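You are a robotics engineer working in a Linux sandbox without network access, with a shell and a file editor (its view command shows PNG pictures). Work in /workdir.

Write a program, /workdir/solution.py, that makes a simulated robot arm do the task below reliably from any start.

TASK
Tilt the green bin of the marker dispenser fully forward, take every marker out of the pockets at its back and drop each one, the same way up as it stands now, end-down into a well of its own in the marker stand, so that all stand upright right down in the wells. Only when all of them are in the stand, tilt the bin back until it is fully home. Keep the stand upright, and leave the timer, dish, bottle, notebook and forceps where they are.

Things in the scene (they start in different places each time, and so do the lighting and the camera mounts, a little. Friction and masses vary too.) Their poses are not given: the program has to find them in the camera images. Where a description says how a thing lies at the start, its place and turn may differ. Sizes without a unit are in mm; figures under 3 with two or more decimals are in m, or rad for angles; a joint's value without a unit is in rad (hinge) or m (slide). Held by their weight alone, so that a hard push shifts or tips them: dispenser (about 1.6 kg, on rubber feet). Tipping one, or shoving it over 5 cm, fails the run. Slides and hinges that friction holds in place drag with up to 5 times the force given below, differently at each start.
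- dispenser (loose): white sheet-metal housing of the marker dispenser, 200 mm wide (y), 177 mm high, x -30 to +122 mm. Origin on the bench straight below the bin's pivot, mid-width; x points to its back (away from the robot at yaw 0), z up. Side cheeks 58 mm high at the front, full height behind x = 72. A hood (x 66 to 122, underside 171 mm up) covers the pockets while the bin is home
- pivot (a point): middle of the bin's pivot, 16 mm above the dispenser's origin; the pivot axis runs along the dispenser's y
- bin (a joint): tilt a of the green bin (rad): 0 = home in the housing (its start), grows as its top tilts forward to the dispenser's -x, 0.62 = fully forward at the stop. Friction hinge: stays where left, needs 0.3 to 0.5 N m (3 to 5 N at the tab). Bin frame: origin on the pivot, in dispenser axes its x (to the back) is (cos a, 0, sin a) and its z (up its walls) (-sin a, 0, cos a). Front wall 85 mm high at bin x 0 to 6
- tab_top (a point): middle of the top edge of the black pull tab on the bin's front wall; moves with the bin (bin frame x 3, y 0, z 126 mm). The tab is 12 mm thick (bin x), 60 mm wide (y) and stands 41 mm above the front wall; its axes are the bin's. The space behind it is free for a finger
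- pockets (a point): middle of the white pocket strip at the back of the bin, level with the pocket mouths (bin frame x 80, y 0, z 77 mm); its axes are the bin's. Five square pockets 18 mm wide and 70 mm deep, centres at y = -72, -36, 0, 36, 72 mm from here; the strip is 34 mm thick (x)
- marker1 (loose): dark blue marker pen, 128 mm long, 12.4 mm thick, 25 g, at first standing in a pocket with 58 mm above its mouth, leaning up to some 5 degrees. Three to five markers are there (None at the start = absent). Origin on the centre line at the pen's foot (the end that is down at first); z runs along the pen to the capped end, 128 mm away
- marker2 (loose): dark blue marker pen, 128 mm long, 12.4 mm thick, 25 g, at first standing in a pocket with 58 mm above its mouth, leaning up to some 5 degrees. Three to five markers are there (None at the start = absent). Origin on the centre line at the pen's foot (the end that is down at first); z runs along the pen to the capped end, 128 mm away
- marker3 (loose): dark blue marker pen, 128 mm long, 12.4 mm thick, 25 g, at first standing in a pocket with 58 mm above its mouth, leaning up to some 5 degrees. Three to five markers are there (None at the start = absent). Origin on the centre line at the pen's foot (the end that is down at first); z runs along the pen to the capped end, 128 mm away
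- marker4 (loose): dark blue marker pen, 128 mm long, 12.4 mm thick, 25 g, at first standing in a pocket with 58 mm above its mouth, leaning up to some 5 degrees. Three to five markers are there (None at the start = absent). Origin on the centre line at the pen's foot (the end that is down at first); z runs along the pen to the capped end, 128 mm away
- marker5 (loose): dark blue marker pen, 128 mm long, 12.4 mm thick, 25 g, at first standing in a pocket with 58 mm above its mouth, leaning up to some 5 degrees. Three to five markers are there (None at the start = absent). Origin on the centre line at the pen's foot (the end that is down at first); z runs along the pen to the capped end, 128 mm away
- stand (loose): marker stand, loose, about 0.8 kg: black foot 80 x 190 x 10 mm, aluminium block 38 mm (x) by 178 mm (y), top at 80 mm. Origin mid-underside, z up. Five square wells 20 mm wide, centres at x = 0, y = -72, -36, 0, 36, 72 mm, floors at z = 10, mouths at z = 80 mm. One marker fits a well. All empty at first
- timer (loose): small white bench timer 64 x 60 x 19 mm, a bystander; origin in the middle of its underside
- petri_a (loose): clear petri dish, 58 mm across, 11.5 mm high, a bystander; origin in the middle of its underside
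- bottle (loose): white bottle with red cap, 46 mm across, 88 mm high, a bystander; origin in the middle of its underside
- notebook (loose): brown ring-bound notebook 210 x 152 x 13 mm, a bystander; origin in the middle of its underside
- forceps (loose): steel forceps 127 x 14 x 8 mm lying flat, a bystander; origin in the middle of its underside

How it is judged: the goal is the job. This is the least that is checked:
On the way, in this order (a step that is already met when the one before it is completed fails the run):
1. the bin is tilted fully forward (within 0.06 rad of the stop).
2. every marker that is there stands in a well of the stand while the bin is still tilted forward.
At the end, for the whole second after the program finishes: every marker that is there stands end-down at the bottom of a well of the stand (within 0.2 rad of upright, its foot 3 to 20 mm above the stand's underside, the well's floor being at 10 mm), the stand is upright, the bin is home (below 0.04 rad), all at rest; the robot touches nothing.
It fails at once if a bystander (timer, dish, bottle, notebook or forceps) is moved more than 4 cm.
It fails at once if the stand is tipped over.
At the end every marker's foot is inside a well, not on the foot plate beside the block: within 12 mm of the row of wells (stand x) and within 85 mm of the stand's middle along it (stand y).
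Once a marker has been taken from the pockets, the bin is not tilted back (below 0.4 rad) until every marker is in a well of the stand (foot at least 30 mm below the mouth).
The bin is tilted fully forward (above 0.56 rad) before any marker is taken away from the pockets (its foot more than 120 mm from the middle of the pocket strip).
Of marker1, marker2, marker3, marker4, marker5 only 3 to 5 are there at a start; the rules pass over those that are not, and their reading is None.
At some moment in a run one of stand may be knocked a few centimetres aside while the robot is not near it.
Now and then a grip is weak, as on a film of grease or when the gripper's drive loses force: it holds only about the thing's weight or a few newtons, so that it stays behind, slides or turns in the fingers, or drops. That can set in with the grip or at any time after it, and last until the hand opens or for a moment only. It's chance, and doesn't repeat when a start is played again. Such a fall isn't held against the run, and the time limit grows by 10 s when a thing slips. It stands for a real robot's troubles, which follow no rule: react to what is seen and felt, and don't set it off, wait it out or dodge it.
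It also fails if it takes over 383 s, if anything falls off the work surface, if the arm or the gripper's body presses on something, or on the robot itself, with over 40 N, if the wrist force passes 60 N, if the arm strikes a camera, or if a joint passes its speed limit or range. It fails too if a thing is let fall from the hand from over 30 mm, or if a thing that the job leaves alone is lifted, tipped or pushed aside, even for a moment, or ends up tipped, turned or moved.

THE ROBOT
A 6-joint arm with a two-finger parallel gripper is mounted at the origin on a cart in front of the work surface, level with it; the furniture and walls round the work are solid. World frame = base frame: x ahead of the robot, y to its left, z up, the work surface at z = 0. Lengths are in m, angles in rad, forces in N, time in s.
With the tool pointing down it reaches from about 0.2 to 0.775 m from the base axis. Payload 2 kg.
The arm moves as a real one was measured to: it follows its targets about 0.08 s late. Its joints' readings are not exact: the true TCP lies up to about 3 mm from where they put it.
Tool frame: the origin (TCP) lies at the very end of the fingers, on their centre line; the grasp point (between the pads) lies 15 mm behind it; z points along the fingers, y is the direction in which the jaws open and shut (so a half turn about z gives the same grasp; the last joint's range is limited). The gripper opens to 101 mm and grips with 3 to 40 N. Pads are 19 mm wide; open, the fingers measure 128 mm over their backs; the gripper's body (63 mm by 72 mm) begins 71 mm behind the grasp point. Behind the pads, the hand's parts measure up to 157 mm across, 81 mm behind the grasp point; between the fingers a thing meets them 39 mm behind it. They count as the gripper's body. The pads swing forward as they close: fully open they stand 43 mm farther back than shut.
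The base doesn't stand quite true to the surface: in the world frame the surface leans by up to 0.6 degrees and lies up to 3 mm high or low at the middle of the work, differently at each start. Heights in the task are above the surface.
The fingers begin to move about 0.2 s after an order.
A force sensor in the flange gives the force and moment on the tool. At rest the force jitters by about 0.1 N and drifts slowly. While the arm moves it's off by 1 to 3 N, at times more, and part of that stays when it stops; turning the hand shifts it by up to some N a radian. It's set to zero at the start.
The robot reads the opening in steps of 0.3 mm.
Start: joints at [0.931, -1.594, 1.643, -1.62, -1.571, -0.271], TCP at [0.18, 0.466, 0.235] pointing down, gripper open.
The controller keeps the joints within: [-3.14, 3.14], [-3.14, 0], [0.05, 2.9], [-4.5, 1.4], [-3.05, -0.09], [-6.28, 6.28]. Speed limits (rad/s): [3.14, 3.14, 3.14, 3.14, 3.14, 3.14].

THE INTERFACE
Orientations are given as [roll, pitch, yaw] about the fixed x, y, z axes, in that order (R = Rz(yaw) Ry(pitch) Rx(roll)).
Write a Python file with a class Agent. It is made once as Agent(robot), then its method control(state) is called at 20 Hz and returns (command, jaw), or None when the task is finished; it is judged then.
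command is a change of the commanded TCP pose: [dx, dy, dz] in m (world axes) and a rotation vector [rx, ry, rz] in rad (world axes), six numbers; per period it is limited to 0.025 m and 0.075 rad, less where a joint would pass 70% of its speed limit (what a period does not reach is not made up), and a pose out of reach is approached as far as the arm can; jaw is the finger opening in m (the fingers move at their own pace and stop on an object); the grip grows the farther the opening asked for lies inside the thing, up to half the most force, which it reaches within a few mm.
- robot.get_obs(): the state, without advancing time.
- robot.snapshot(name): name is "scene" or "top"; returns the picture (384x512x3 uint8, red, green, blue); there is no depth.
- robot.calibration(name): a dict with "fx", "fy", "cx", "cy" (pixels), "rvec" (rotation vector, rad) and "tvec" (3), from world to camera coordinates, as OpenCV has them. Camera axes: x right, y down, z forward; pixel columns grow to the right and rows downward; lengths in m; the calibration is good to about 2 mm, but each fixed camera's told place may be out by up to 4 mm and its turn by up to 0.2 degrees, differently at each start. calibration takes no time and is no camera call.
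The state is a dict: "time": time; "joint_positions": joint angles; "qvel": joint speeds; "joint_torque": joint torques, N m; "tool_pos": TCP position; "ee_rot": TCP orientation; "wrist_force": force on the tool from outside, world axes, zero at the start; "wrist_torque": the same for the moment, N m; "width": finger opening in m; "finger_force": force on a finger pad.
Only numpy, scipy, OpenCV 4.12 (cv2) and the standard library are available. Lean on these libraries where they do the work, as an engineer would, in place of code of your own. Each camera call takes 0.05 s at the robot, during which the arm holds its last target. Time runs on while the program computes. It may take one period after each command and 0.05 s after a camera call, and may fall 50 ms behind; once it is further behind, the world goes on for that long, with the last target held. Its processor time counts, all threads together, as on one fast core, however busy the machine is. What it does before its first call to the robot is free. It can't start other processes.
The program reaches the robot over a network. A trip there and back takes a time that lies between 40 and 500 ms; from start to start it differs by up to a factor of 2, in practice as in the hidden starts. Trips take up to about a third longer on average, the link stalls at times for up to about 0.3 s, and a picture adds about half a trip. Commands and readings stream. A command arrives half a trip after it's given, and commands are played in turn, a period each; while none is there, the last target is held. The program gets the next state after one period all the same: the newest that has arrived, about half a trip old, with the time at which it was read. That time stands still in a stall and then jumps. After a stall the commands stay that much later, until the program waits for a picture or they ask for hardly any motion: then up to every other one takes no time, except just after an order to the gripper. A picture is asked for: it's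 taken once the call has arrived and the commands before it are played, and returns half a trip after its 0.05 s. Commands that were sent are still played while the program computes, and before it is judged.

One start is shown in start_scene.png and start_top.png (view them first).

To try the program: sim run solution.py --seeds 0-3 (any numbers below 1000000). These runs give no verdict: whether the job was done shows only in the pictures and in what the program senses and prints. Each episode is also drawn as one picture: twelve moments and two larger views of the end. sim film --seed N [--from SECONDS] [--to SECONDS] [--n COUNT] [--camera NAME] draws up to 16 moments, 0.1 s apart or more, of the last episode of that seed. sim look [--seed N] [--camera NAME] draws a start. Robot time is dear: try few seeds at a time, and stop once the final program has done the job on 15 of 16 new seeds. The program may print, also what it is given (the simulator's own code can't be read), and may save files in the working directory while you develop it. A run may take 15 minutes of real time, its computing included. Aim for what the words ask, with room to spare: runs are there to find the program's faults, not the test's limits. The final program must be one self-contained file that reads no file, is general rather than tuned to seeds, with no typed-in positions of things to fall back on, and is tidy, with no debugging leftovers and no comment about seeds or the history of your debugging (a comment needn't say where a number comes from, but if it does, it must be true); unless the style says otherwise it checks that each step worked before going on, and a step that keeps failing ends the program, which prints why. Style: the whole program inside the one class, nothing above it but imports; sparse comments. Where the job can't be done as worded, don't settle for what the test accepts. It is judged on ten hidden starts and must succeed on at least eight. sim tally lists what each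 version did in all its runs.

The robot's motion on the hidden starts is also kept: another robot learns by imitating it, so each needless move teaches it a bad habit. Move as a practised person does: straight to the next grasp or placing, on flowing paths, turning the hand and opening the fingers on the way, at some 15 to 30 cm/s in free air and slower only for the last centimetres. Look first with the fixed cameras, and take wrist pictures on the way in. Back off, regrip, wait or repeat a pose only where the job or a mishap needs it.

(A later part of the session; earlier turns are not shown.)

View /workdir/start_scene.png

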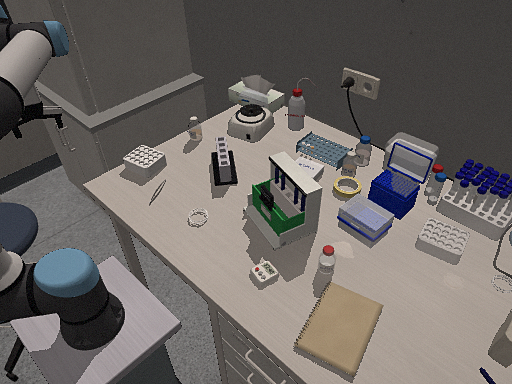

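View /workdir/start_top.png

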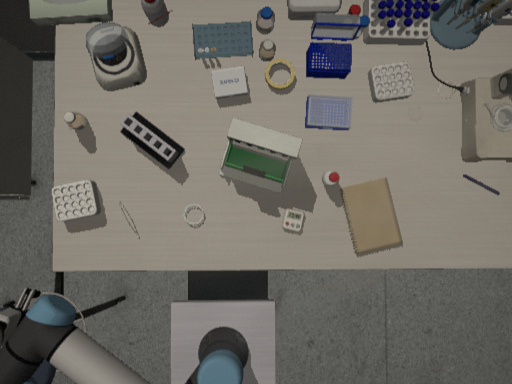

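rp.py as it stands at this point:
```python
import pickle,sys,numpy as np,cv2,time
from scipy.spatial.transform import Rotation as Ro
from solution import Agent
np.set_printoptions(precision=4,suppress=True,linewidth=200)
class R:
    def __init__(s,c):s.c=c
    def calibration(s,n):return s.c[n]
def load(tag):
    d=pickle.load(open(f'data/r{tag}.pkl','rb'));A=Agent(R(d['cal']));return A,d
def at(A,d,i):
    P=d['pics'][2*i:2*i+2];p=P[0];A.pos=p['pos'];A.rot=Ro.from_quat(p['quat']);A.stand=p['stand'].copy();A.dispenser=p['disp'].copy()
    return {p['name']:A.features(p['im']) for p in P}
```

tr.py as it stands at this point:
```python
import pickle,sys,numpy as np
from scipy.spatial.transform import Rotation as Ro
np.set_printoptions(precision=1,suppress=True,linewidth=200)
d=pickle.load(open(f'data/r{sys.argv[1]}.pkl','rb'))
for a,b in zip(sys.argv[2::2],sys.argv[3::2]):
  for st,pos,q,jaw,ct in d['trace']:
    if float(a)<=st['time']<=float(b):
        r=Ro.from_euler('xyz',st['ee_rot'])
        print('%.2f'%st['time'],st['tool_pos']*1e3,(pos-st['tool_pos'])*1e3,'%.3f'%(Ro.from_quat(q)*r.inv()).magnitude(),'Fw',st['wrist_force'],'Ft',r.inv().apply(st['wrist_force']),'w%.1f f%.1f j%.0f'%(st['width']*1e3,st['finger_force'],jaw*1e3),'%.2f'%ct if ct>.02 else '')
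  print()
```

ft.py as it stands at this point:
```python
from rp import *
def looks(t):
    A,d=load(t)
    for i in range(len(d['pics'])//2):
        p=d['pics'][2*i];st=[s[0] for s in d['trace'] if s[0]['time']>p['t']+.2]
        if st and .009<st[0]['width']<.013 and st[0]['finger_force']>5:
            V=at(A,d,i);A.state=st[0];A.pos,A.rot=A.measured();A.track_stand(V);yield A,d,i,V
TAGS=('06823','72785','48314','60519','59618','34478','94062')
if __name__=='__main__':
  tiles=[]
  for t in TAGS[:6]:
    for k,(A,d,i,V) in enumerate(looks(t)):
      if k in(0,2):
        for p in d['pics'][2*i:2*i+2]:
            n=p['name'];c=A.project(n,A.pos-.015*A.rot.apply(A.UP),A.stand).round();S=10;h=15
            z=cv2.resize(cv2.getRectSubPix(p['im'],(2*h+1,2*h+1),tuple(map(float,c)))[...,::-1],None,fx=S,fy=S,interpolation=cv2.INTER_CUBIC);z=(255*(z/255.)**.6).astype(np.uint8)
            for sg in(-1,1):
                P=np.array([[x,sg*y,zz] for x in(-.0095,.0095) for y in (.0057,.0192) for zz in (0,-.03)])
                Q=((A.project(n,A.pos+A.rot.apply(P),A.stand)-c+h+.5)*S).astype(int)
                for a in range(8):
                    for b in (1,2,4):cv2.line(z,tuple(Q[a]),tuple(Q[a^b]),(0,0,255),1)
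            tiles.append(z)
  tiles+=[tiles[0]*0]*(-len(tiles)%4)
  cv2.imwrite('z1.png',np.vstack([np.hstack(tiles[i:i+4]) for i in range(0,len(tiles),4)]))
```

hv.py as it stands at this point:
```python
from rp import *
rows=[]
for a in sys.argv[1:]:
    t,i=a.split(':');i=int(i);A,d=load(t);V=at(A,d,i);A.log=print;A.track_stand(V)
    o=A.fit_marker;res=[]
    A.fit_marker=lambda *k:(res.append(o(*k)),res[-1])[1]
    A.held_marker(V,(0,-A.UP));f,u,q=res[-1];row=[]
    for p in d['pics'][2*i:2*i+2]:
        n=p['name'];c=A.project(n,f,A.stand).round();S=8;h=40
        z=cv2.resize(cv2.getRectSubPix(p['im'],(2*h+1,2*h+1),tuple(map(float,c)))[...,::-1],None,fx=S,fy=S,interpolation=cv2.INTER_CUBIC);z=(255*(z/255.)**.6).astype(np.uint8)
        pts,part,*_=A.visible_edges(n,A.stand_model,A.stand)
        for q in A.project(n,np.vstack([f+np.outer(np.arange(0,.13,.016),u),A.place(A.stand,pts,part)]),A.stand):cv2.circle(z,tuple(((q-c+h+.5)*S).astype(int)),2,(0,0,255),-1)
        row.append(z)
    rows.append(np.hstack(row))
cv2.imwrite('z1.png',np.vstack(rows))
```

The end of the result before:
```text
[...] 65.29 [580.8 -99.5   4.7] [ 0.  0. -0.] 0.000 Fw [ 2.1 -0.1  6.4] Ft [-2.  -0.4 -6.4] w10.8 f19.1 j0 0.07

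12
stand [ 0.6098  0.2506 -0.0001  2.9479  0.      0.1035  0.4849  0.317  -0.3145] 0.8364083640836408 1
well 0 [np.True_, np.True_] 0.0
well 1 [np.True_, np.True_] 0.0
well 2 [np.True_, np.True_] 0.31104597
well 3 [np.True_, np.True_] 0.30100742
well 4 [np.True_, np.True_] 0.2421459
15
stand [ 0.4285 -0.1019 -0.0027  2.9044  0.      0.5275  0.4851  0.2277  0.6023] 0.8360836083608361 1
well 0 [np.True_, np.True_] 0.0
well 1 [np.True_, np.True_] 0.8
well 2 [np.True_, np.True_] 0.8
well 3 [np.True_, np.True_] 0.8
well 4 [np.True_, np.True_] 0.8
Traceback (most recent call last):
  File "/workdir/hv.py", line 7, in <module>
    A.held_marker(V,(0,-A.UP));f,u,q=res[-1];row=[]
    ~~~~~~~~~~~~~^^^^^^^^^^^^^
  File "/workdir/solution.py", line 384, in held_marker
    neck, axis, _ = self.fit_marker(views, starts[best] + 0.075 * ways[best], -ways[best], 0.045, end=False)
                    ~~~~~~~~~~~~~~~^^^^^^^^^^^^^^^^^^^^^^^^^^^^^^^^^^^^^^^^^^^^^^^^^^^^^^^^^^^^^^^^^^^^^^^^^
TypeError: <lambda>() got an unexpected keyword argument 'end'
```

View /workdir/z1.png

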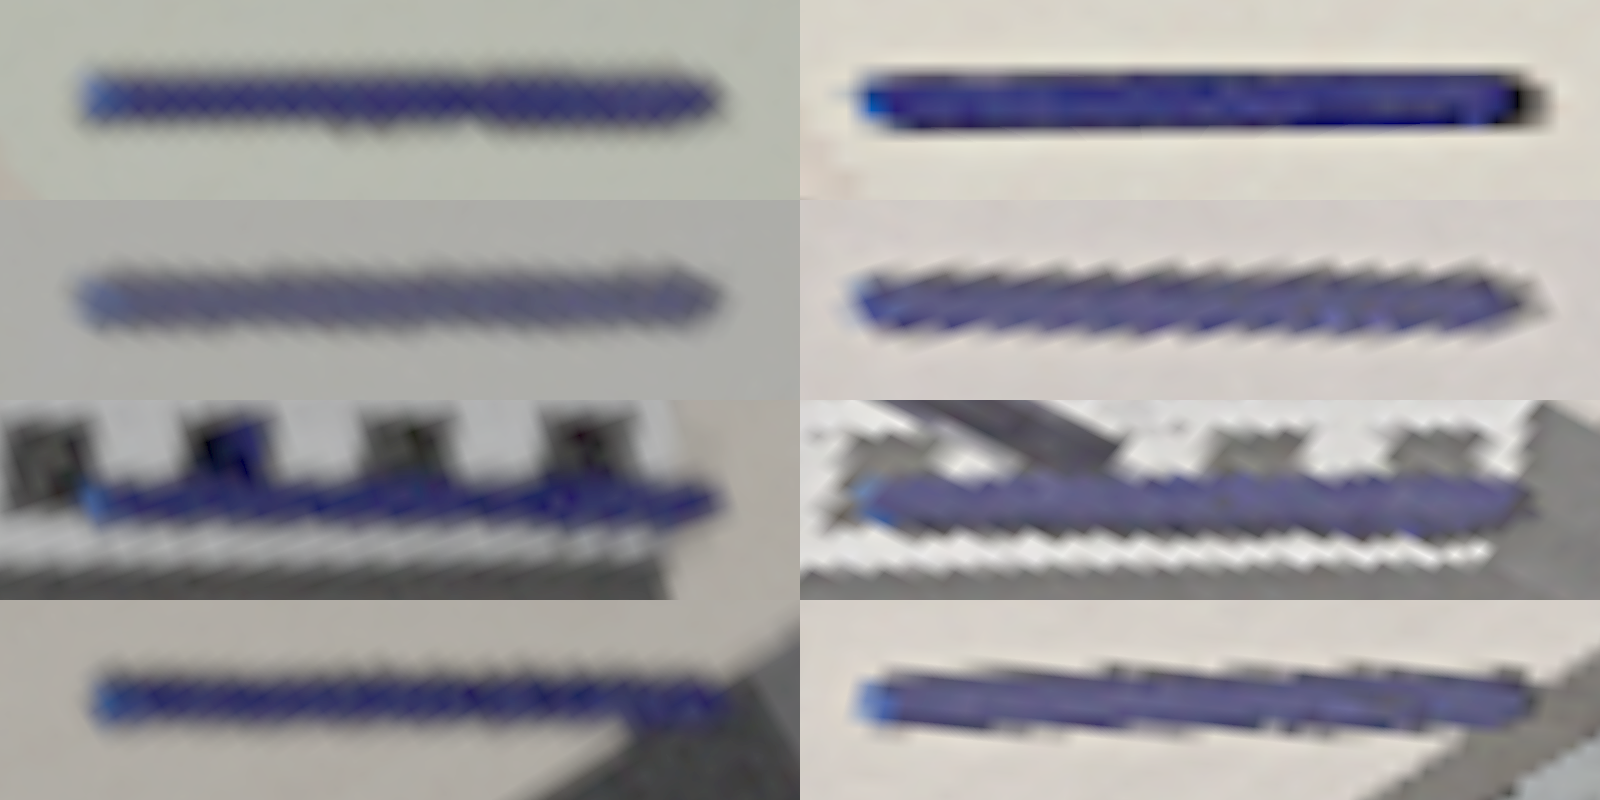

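```bash
cd /workdir; sed -i 's/lambda \*k:(res.append(o(\*k))/lambda *k,**kw:(res.append(o(*k,**kw))/' hv.py; python3 - <<'E'
from rp import *
for t in('81841','56241'):
    A,d=load(t)
    for i in range(len(d['pics'])//2):p=d['pics'][2*i];print(t,i,round(p['t'],1),p['stand'])
E
python3 hv.py 99417:2 81841:4 56241:11
```

View /workdir/z1.png

```text
81841 0 0.0 None
81841 1 7.0 [ 0.5835  0.2085 -0.001   2.9518  0.      0.3486  0.809   0.3778 -0.3853]
81841 2 10.8 [ 0.5835  0.2085 -0.001   2.9518  0.      0.3486  0.809   0.3778 -0.3853]
81841 3 12.9 [ 0.5836  0.2087 -0.001   2.952   0.      0.3842  0.8368  0.379  -0.3726]
81841 4 20.2 [ 0.5836  0.2087 -0.001   2.952   0.      0.3842  0.8368  0.379  -0.3726]
81841 5 22.2 [ 0.5834  0.2084 -0.0008  2.9516  0.      0.3112  0.764   0.4084 -0.4079]
81841 6 25.2 [ 0.5834  0.2084 -0.0008  2.9516  0.      0.3112  0.764   0.4084 -0.4079]
81841 7 27.2 [ 0.5835  0.2085 -0.0008  2.9515  0.      0.3334  0.7992  0.4058 -0.388 ]
81841 8 34.4 [ 0.5835  0.2085 -0.0008  2.9515  0.      0.3334  0.7992  0.4058 -0.388 ]
81841 9 36.7 [ 0.6101  0.2512 -0.0007  2.9464  0.      0.2934  0.5622  0.4611 -0.4015]
81841 10 40.7 [ 0.6101  0.2512 -0.0007  2.9464  0.      0.2934  0.5622  0.4611 -0.4015]
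81841 11 43.7 [ 0.6098  0.2506 -0.0001  2.9479  0.      0.1035  0.4849  0.317  -0.3145]
56241 0 0.0 None
56241 1 5.9 [ 0.4476 -0.1391 -0.0037  2.8936  0.      0.6067  0.6273  0.0848  0.5243]
56241 2 9.9 [ 0.4476 -0.1391 -0.0037  2.8936  0.      0.6067  0.6273  0.0848  0.5243]
56241 3 11.8 [ 0.4477 -0.1391 -0.0037  2.893   0.      0.5667  0.6439  0.0722  0.5477]
56241 4 18.8 [ 0.4477 -0.1391 -0.0037  2.893   0.      0.5667  0.6439  0.0722  0.5477]
56241 5 21.0 [ 0.4473 -0.1391 -0.0029  2.8935  0.      0.6082  0.5175  0.1427  0.639 ]
56241 6 27.6 [ 0.4473 -0.1391 -0.0029  2.8935  0.      0.6082  0.5175  0.1427  0.639 ]
56241 7 31.0 [ 0.4474 -0.1392 -0.003   2.8941  0.      0.5695  0.5601  0.0977  0.5882]
56241 8 32.9 [ 0.4473 -0.1394 -0.003   2.8943  0.      0.5207  0.5344  0.0865  0.5606]
56241 9 39.6 [ 0.4473 -0.1394 -0.003   2.8943  0.      0.5207  0.5344  0.0865  0.5606]
56241 10 41.5 [ 0.4286 -0.102  -0.0028  2.9048  0.      0.4885  0.5147  0.201   0.5864]
56241 11 48.3 [ 0.4286 -0.102  -0.0028  2.9048  0.      0.4885  0.5147  0.201   0.5864]
56241 12 50.4 [ 0.4287 -0.1017 -0.0029  2.9049  0.      0.5723  0.5462  0.2307  0.6408]
56241 13 54.1 [ 0.4287 -0.1017 -0.0029  2.9049  0.      0.5723  0.5462  0.2307  0.6408]
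56241 14 57.3 [ 0.4285 -0.1019 -0.0027  2.9044  0.      0.5275  0.4851  0.2277  0.6023]
stand [ 0.5216  0.1745 -0.0005  1.9891  0.      0.5226  1.0124 -0.2389 -0.9739] 0.9665226781857451 1
held [-0.0145 -0.0036  0.0172] [ 0.4933  0.0144 -0.8697] 0.5 -0.038000000000000006 0.21480899
stand [ 0.5834  0.2084 -0.0008  2.9516  0.      0.3112  0.764   0.4084 -0.4079] 0.9022403258655805 1
held [-0.0085  0.0072  0.1052] [ 0.0432 -0.036  -0.9984] 0.8571428571428571 0.041000000000000064 0.42282262
stand [ 0.4287 -0.1017 -0.0029  2.9049  0.      0.5723  0.5462  0.2307  0.6408] 0.8756815703380589 1
held [-0.0003 -0.0015  0.0958] [ 0.0081 -0.0098 -0.9999] 0.9142857142857143 0.03500000000000006 0.78758377
```

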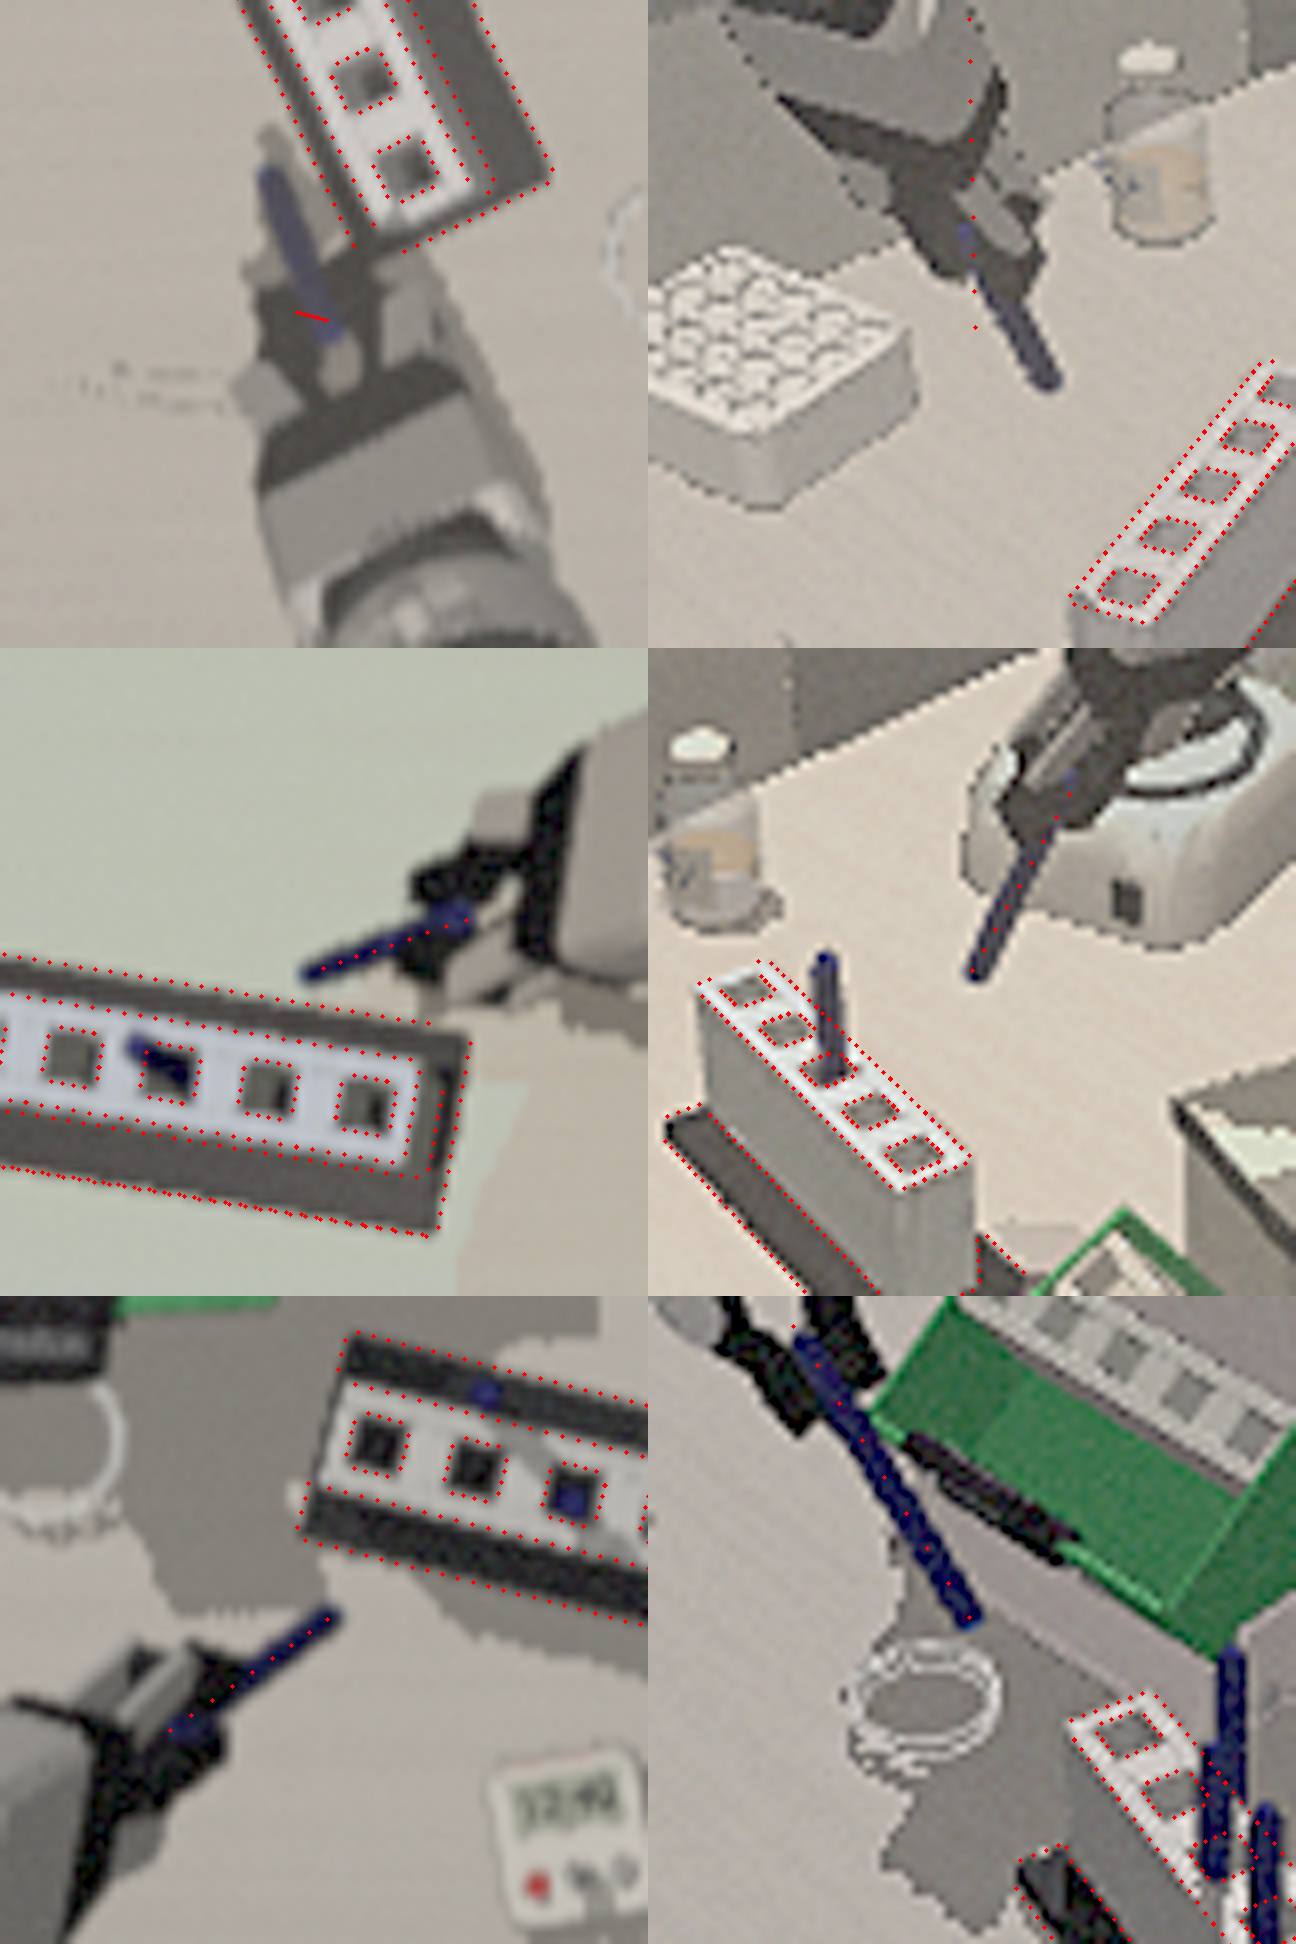

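```bash
cd /workdir; python3 - <<'E'
from rp import *
A,d=load('56241')
for i in (6,7,8,9):
    V=at(A,d,i);print(i,A.pos)
    for n in V:
        print(n,A.fit_boxes({n:V[n]},A.stand_model,A.stand,A.stand,np.array([1,1,1e-4,1,1e-4,.01,.01,.01,.01]),(2,1.5)))
E
python3 tr.py 56241 30.2 33.2 | awk 'NR%3==0' | cut -c1-40; sim film --seed 11 --from 30.6 --to 32.9 --n 16 --camera scene;
```

```text
6 [0.4656 0.0297 0.1657]
top (array([ 0.4472, -0.1391, -0.0029,  2.8942,  0.    ,  0.6082,  0.5175,  0.1427,  0.639 ]), np.float64(0.9682151589242054))
scene (array([ 0.4473, -0.139 , -0.0029,  2.8941,  0.    ,  0.6082,  0.5175,  0.1427,  0.6392]), np.float64(0.8661087866108786))
7 [0.4841 0.0111 0.2476]
top (array([ 0.4473, -0.1393, -0.003 ,  2.8944,  0.    ,  0.5695,  0.5601,  0.0977,  0.5882]), np.float64(0.9682151589242054))
scene (array([ 0.4474, -0.1392, -0.003 ,  2.8945,  0.    ,  0.5695,  0.5601,  0.0977,  0.5884]), np.float64(0.8493723849372385))
8 [ 0.4674 -0.0692  0.1875]
top (array([ 0.4508, -0.1444, -0.003 ,  2.8477,  0.    ,  0.5207,  0.5344,  0.0865,  0.5606]), np.float64(0.11046511627906977))
scene (array([ 0.4496, -0.1412, -0.003 ,  2.9017,  0.    ,  0.5207,  0.5344,  0.0865,  0.5606]), np.float64(0.18619246861924685))
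9 [ 0.3596 -0.0752  0.2489]
top (array([ 0.4502, -0.139 , -0.003 ,  2.9027,  0.    ,  0.5207,  0.5344,  0.0865,  0.5606]), np.float64(0.16381418092909536))
scene (array([ 0.4488, -0.1422, -0.003 ,  2.894 ,  0.    ,  0.5207,  0.5344,  0.0865,  0.5606]), np.float64(0.17364016736401675))
30.31 [490.2  93.5 208.9] [-33.3  -6.3  
30.46 [470.7  92.3 235.3] [ -9.3 -27.4  
30.59 [458.3  86.8 254. ] [ 15.2 -50.7  
30.76 [462.2  62.8 257.5] [ 20.2 -47.8  
30.90 [473.3  36.4 252.4] [ 10.9 -25.4  
31.62 [484.1  11.1 247.6] [-0.4 -1.9 -0.
31.77 [484.1  11.  247.5] [ -4.1 -19.9  
31.92 [483.1   7.3 247.3] [ -9.2 -45.2  
32.06 [479.4 -10.4 247.2] [-10.6 -52.   
32.22 [473.5 -41.  247.4] [ -6.  -28.1 -
32.36 [469.4 -62.2 243.3] [ -2.  -7. -39
32.52 [467.8 -69.5 223.8] [ -0.3   0.3 -
32.66 [467.5 -69.3 204.5] [ -0.    0.1 -
32.81 [467.2 -69.2 190.1] [ 0.2 -0.1 -2.

picture: /workdir/pics/part_2_11.png
```

View /workdir/pics/part_2_11.png

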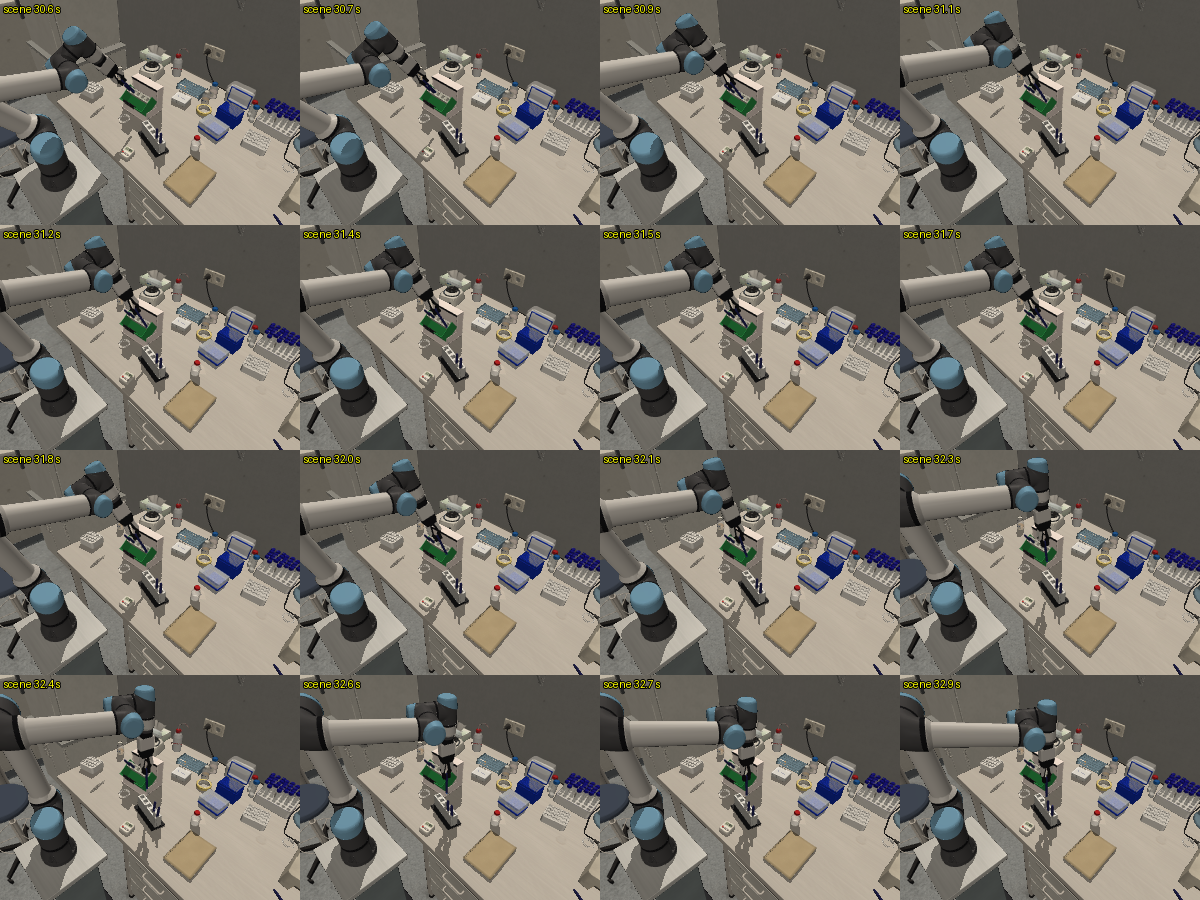

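```bash
cd /workdir; python3 - <<'E'
from ft import *
tiles=[]
for A,d,i,V in looks('81841'):
    if i in(2,4,5,6):
        print(i,A.pos,A.rot.as_matrix().round(2).tolist(),d['pics'][2*i]['pos'],A.state['joint_positions'])
        for p in d['pics'][2*i:2*i+2]:
            n=p['name'];c=A.project(n,A.pos+.035*A.rot.apply(A.UP),A.stand).round();S=7;h=30
            z=cv2.resize(cv2.getRectSubPix(p['im'],(2*h+1,2*h+1),tuple(map(float,c)))[...,::-1],None,fx=S,fy=S,interpolation=cv2.INTER_CUBIC);z=(255*(z/255.)**.6).astype(np.uint8)
            for sg in(-1,1):
                P=np.array([[x,sg*y,zz] for x in(-.0095,.0095) for y in (.0057,.0192) for zz in (0,-.03)]+[[0,0,.098]])
                Q=((A.project(n,A.pos+A.rot.apply(P),A.stand)-c+h+.5)*S).astype(int)
                cv2.circle(z,tuple(Q[8]),3,(0,255,255),-1)
                for a in range(8):
                    for b in (1,2,4):cv2.line(z,tuple(Q[a]),tuple(Q[a^b]),(0,0,255),1)
            tiles.append(z)
cv2.imwrite('z1.png',np.vstack([np.hstack(tiles[i:i+4]) for i in range(0,len(tiles),4)]))
for t in TAGS+('81841','20199','99417','56241'):
    A,d=load(t);at(A,d,1);A.dispenser[4]=0;o=[]
    V=at(A,d,0);A.dispenser=d['pics'][2]['disp'].copy();A.dispenser[4]=.62
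    o=[]
    for p in d['pics'][4:6]:
        n=p['name'];f=p['pos']+Ro.from_quat(p['quat']).apply([[x,y,z] for x in(-.003,0,.003) for y in(-.003,0,.003) for z in np.arange(.04,.08,.005)])
        u=A.project(n,f,p['stand']).round().astype(int);c=p['im'][u[:,1],u[:,0]];c=c[np.argsort(c.sum(1))[:30]]
        o+=[n,np.median(c,0),np.median(p['im'][100:260,100:300].reshape(-1,3),0),np.percentile(p['im'].reshape(-1,3),.5,axis=0)]
    print(t,*o)
E
```

View /workdir/z1.png

```text
2 [0.4708 0.1789 0.2447] [[0.1, 0.89, 0.44], [0.92, -0.25, 0.31], [0.39, 0.38, -0.84]] [0.4709 0.1789 0.2448] [-0.1856 -1.9932  2.1639 -2.1654 -1.1747 -1.4803]
4 [0.6065 0.0945 0.2457] [[0.19, 0.98, -0.01], [0.84, -0.16, 0.53], [0.51, -0.11, -0.85]] [0.6065 0.0946 0.2457] [-0.3504 -1.3015  1.3554 -1.4002 -1.0602 -1.7904]
5 [0.574  0.1776 0.1999] [[0.19, 0.98, -0.03], [0.98, -0.19, 0.05], [0.04, -0.04, -1.0]] [0.574  0.1776 0.1999] [ 0.0464 -1.3331  1.4371 -1.6499 -1.5203 -1.3343]
6 [0.5042 0.2532 0.2629] [[0.2, 0.96, 0.17], [0.97, -0.17, -0.2], [-0.17, 0.2, -0.97]] [0.5042 0.2532 0.2629] [ 0.3748 -1.4702  1.4949 -1.6812 -1.8222 -1.0175]
06823 top [12.5 13.  40. ] [147. 138. 121.] [ 7.  9. 11.] scene [ 0.   3.  29.5] [133. 130. 122.] [0. 1. 4.]
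72785 top [ 4.  5. 20.] [161. 152. 138.] [7. 7. 9.] scene [ 0.  0. 20.] [141. 139. 129.] [0. 0. 3.]
48314 top [10. 11. 34.] [145. 138. 129.] [ 9. 10. 14.] scene [ 0.  0. 19.] [109. 112. 111.] [0. 0. 4.]
60519 top [ 6.   7.  25.5] [153. 157. 145.] [ 6.  7. 10.] scene [22.  18.  26.5] [146. 140. 130.] [4. 4. 8.]
59618 top [24.5 72.  34. ] [144. 147. 133.] [5. 6. 9.] scene [21. 67. 31.] [114. 110. 105.] [0. 0. 2.]
34478 top [30.  29.5 37. ] [134. 133. 127.] [ 8.  8. 12.] scene [16. 17. 30.] [128. 124. 123.] [2. 2. 6.]
94062 top [ 3.5  3.  22. ] [132. 126. 116.] [3. 4. 7.] scene [28. 27. 37.] [117.  118.  116.5] [17.    17.035 19.   ]
81841 top [ 7.5  8.  27. ] [150. 156. 137.] [ 6.  7. 11.] scene [26. 23. 30.] [120. 123. 115.] [18. 18. 18.]
20199 top [ 9.  8. 34.] [153. 146. 134.] [ 7.  8. 13.] scene [ 0.  0. 19.] [118. 121. 122.] [0. 0. 2.]
99417 top [38.5 36.  46. ] [148. 139. 127.] [13. 14. 20.] scene [40. 37. 42.] [161. 149. 135.] [13. 13. 24.]
56241 top [ 9.  8. 33.] [140. 133. 123.] [ 6.  7. 11.] scene [ 5.  6. 31.] [98. 95. 93.] [0. 0. 2.]
```

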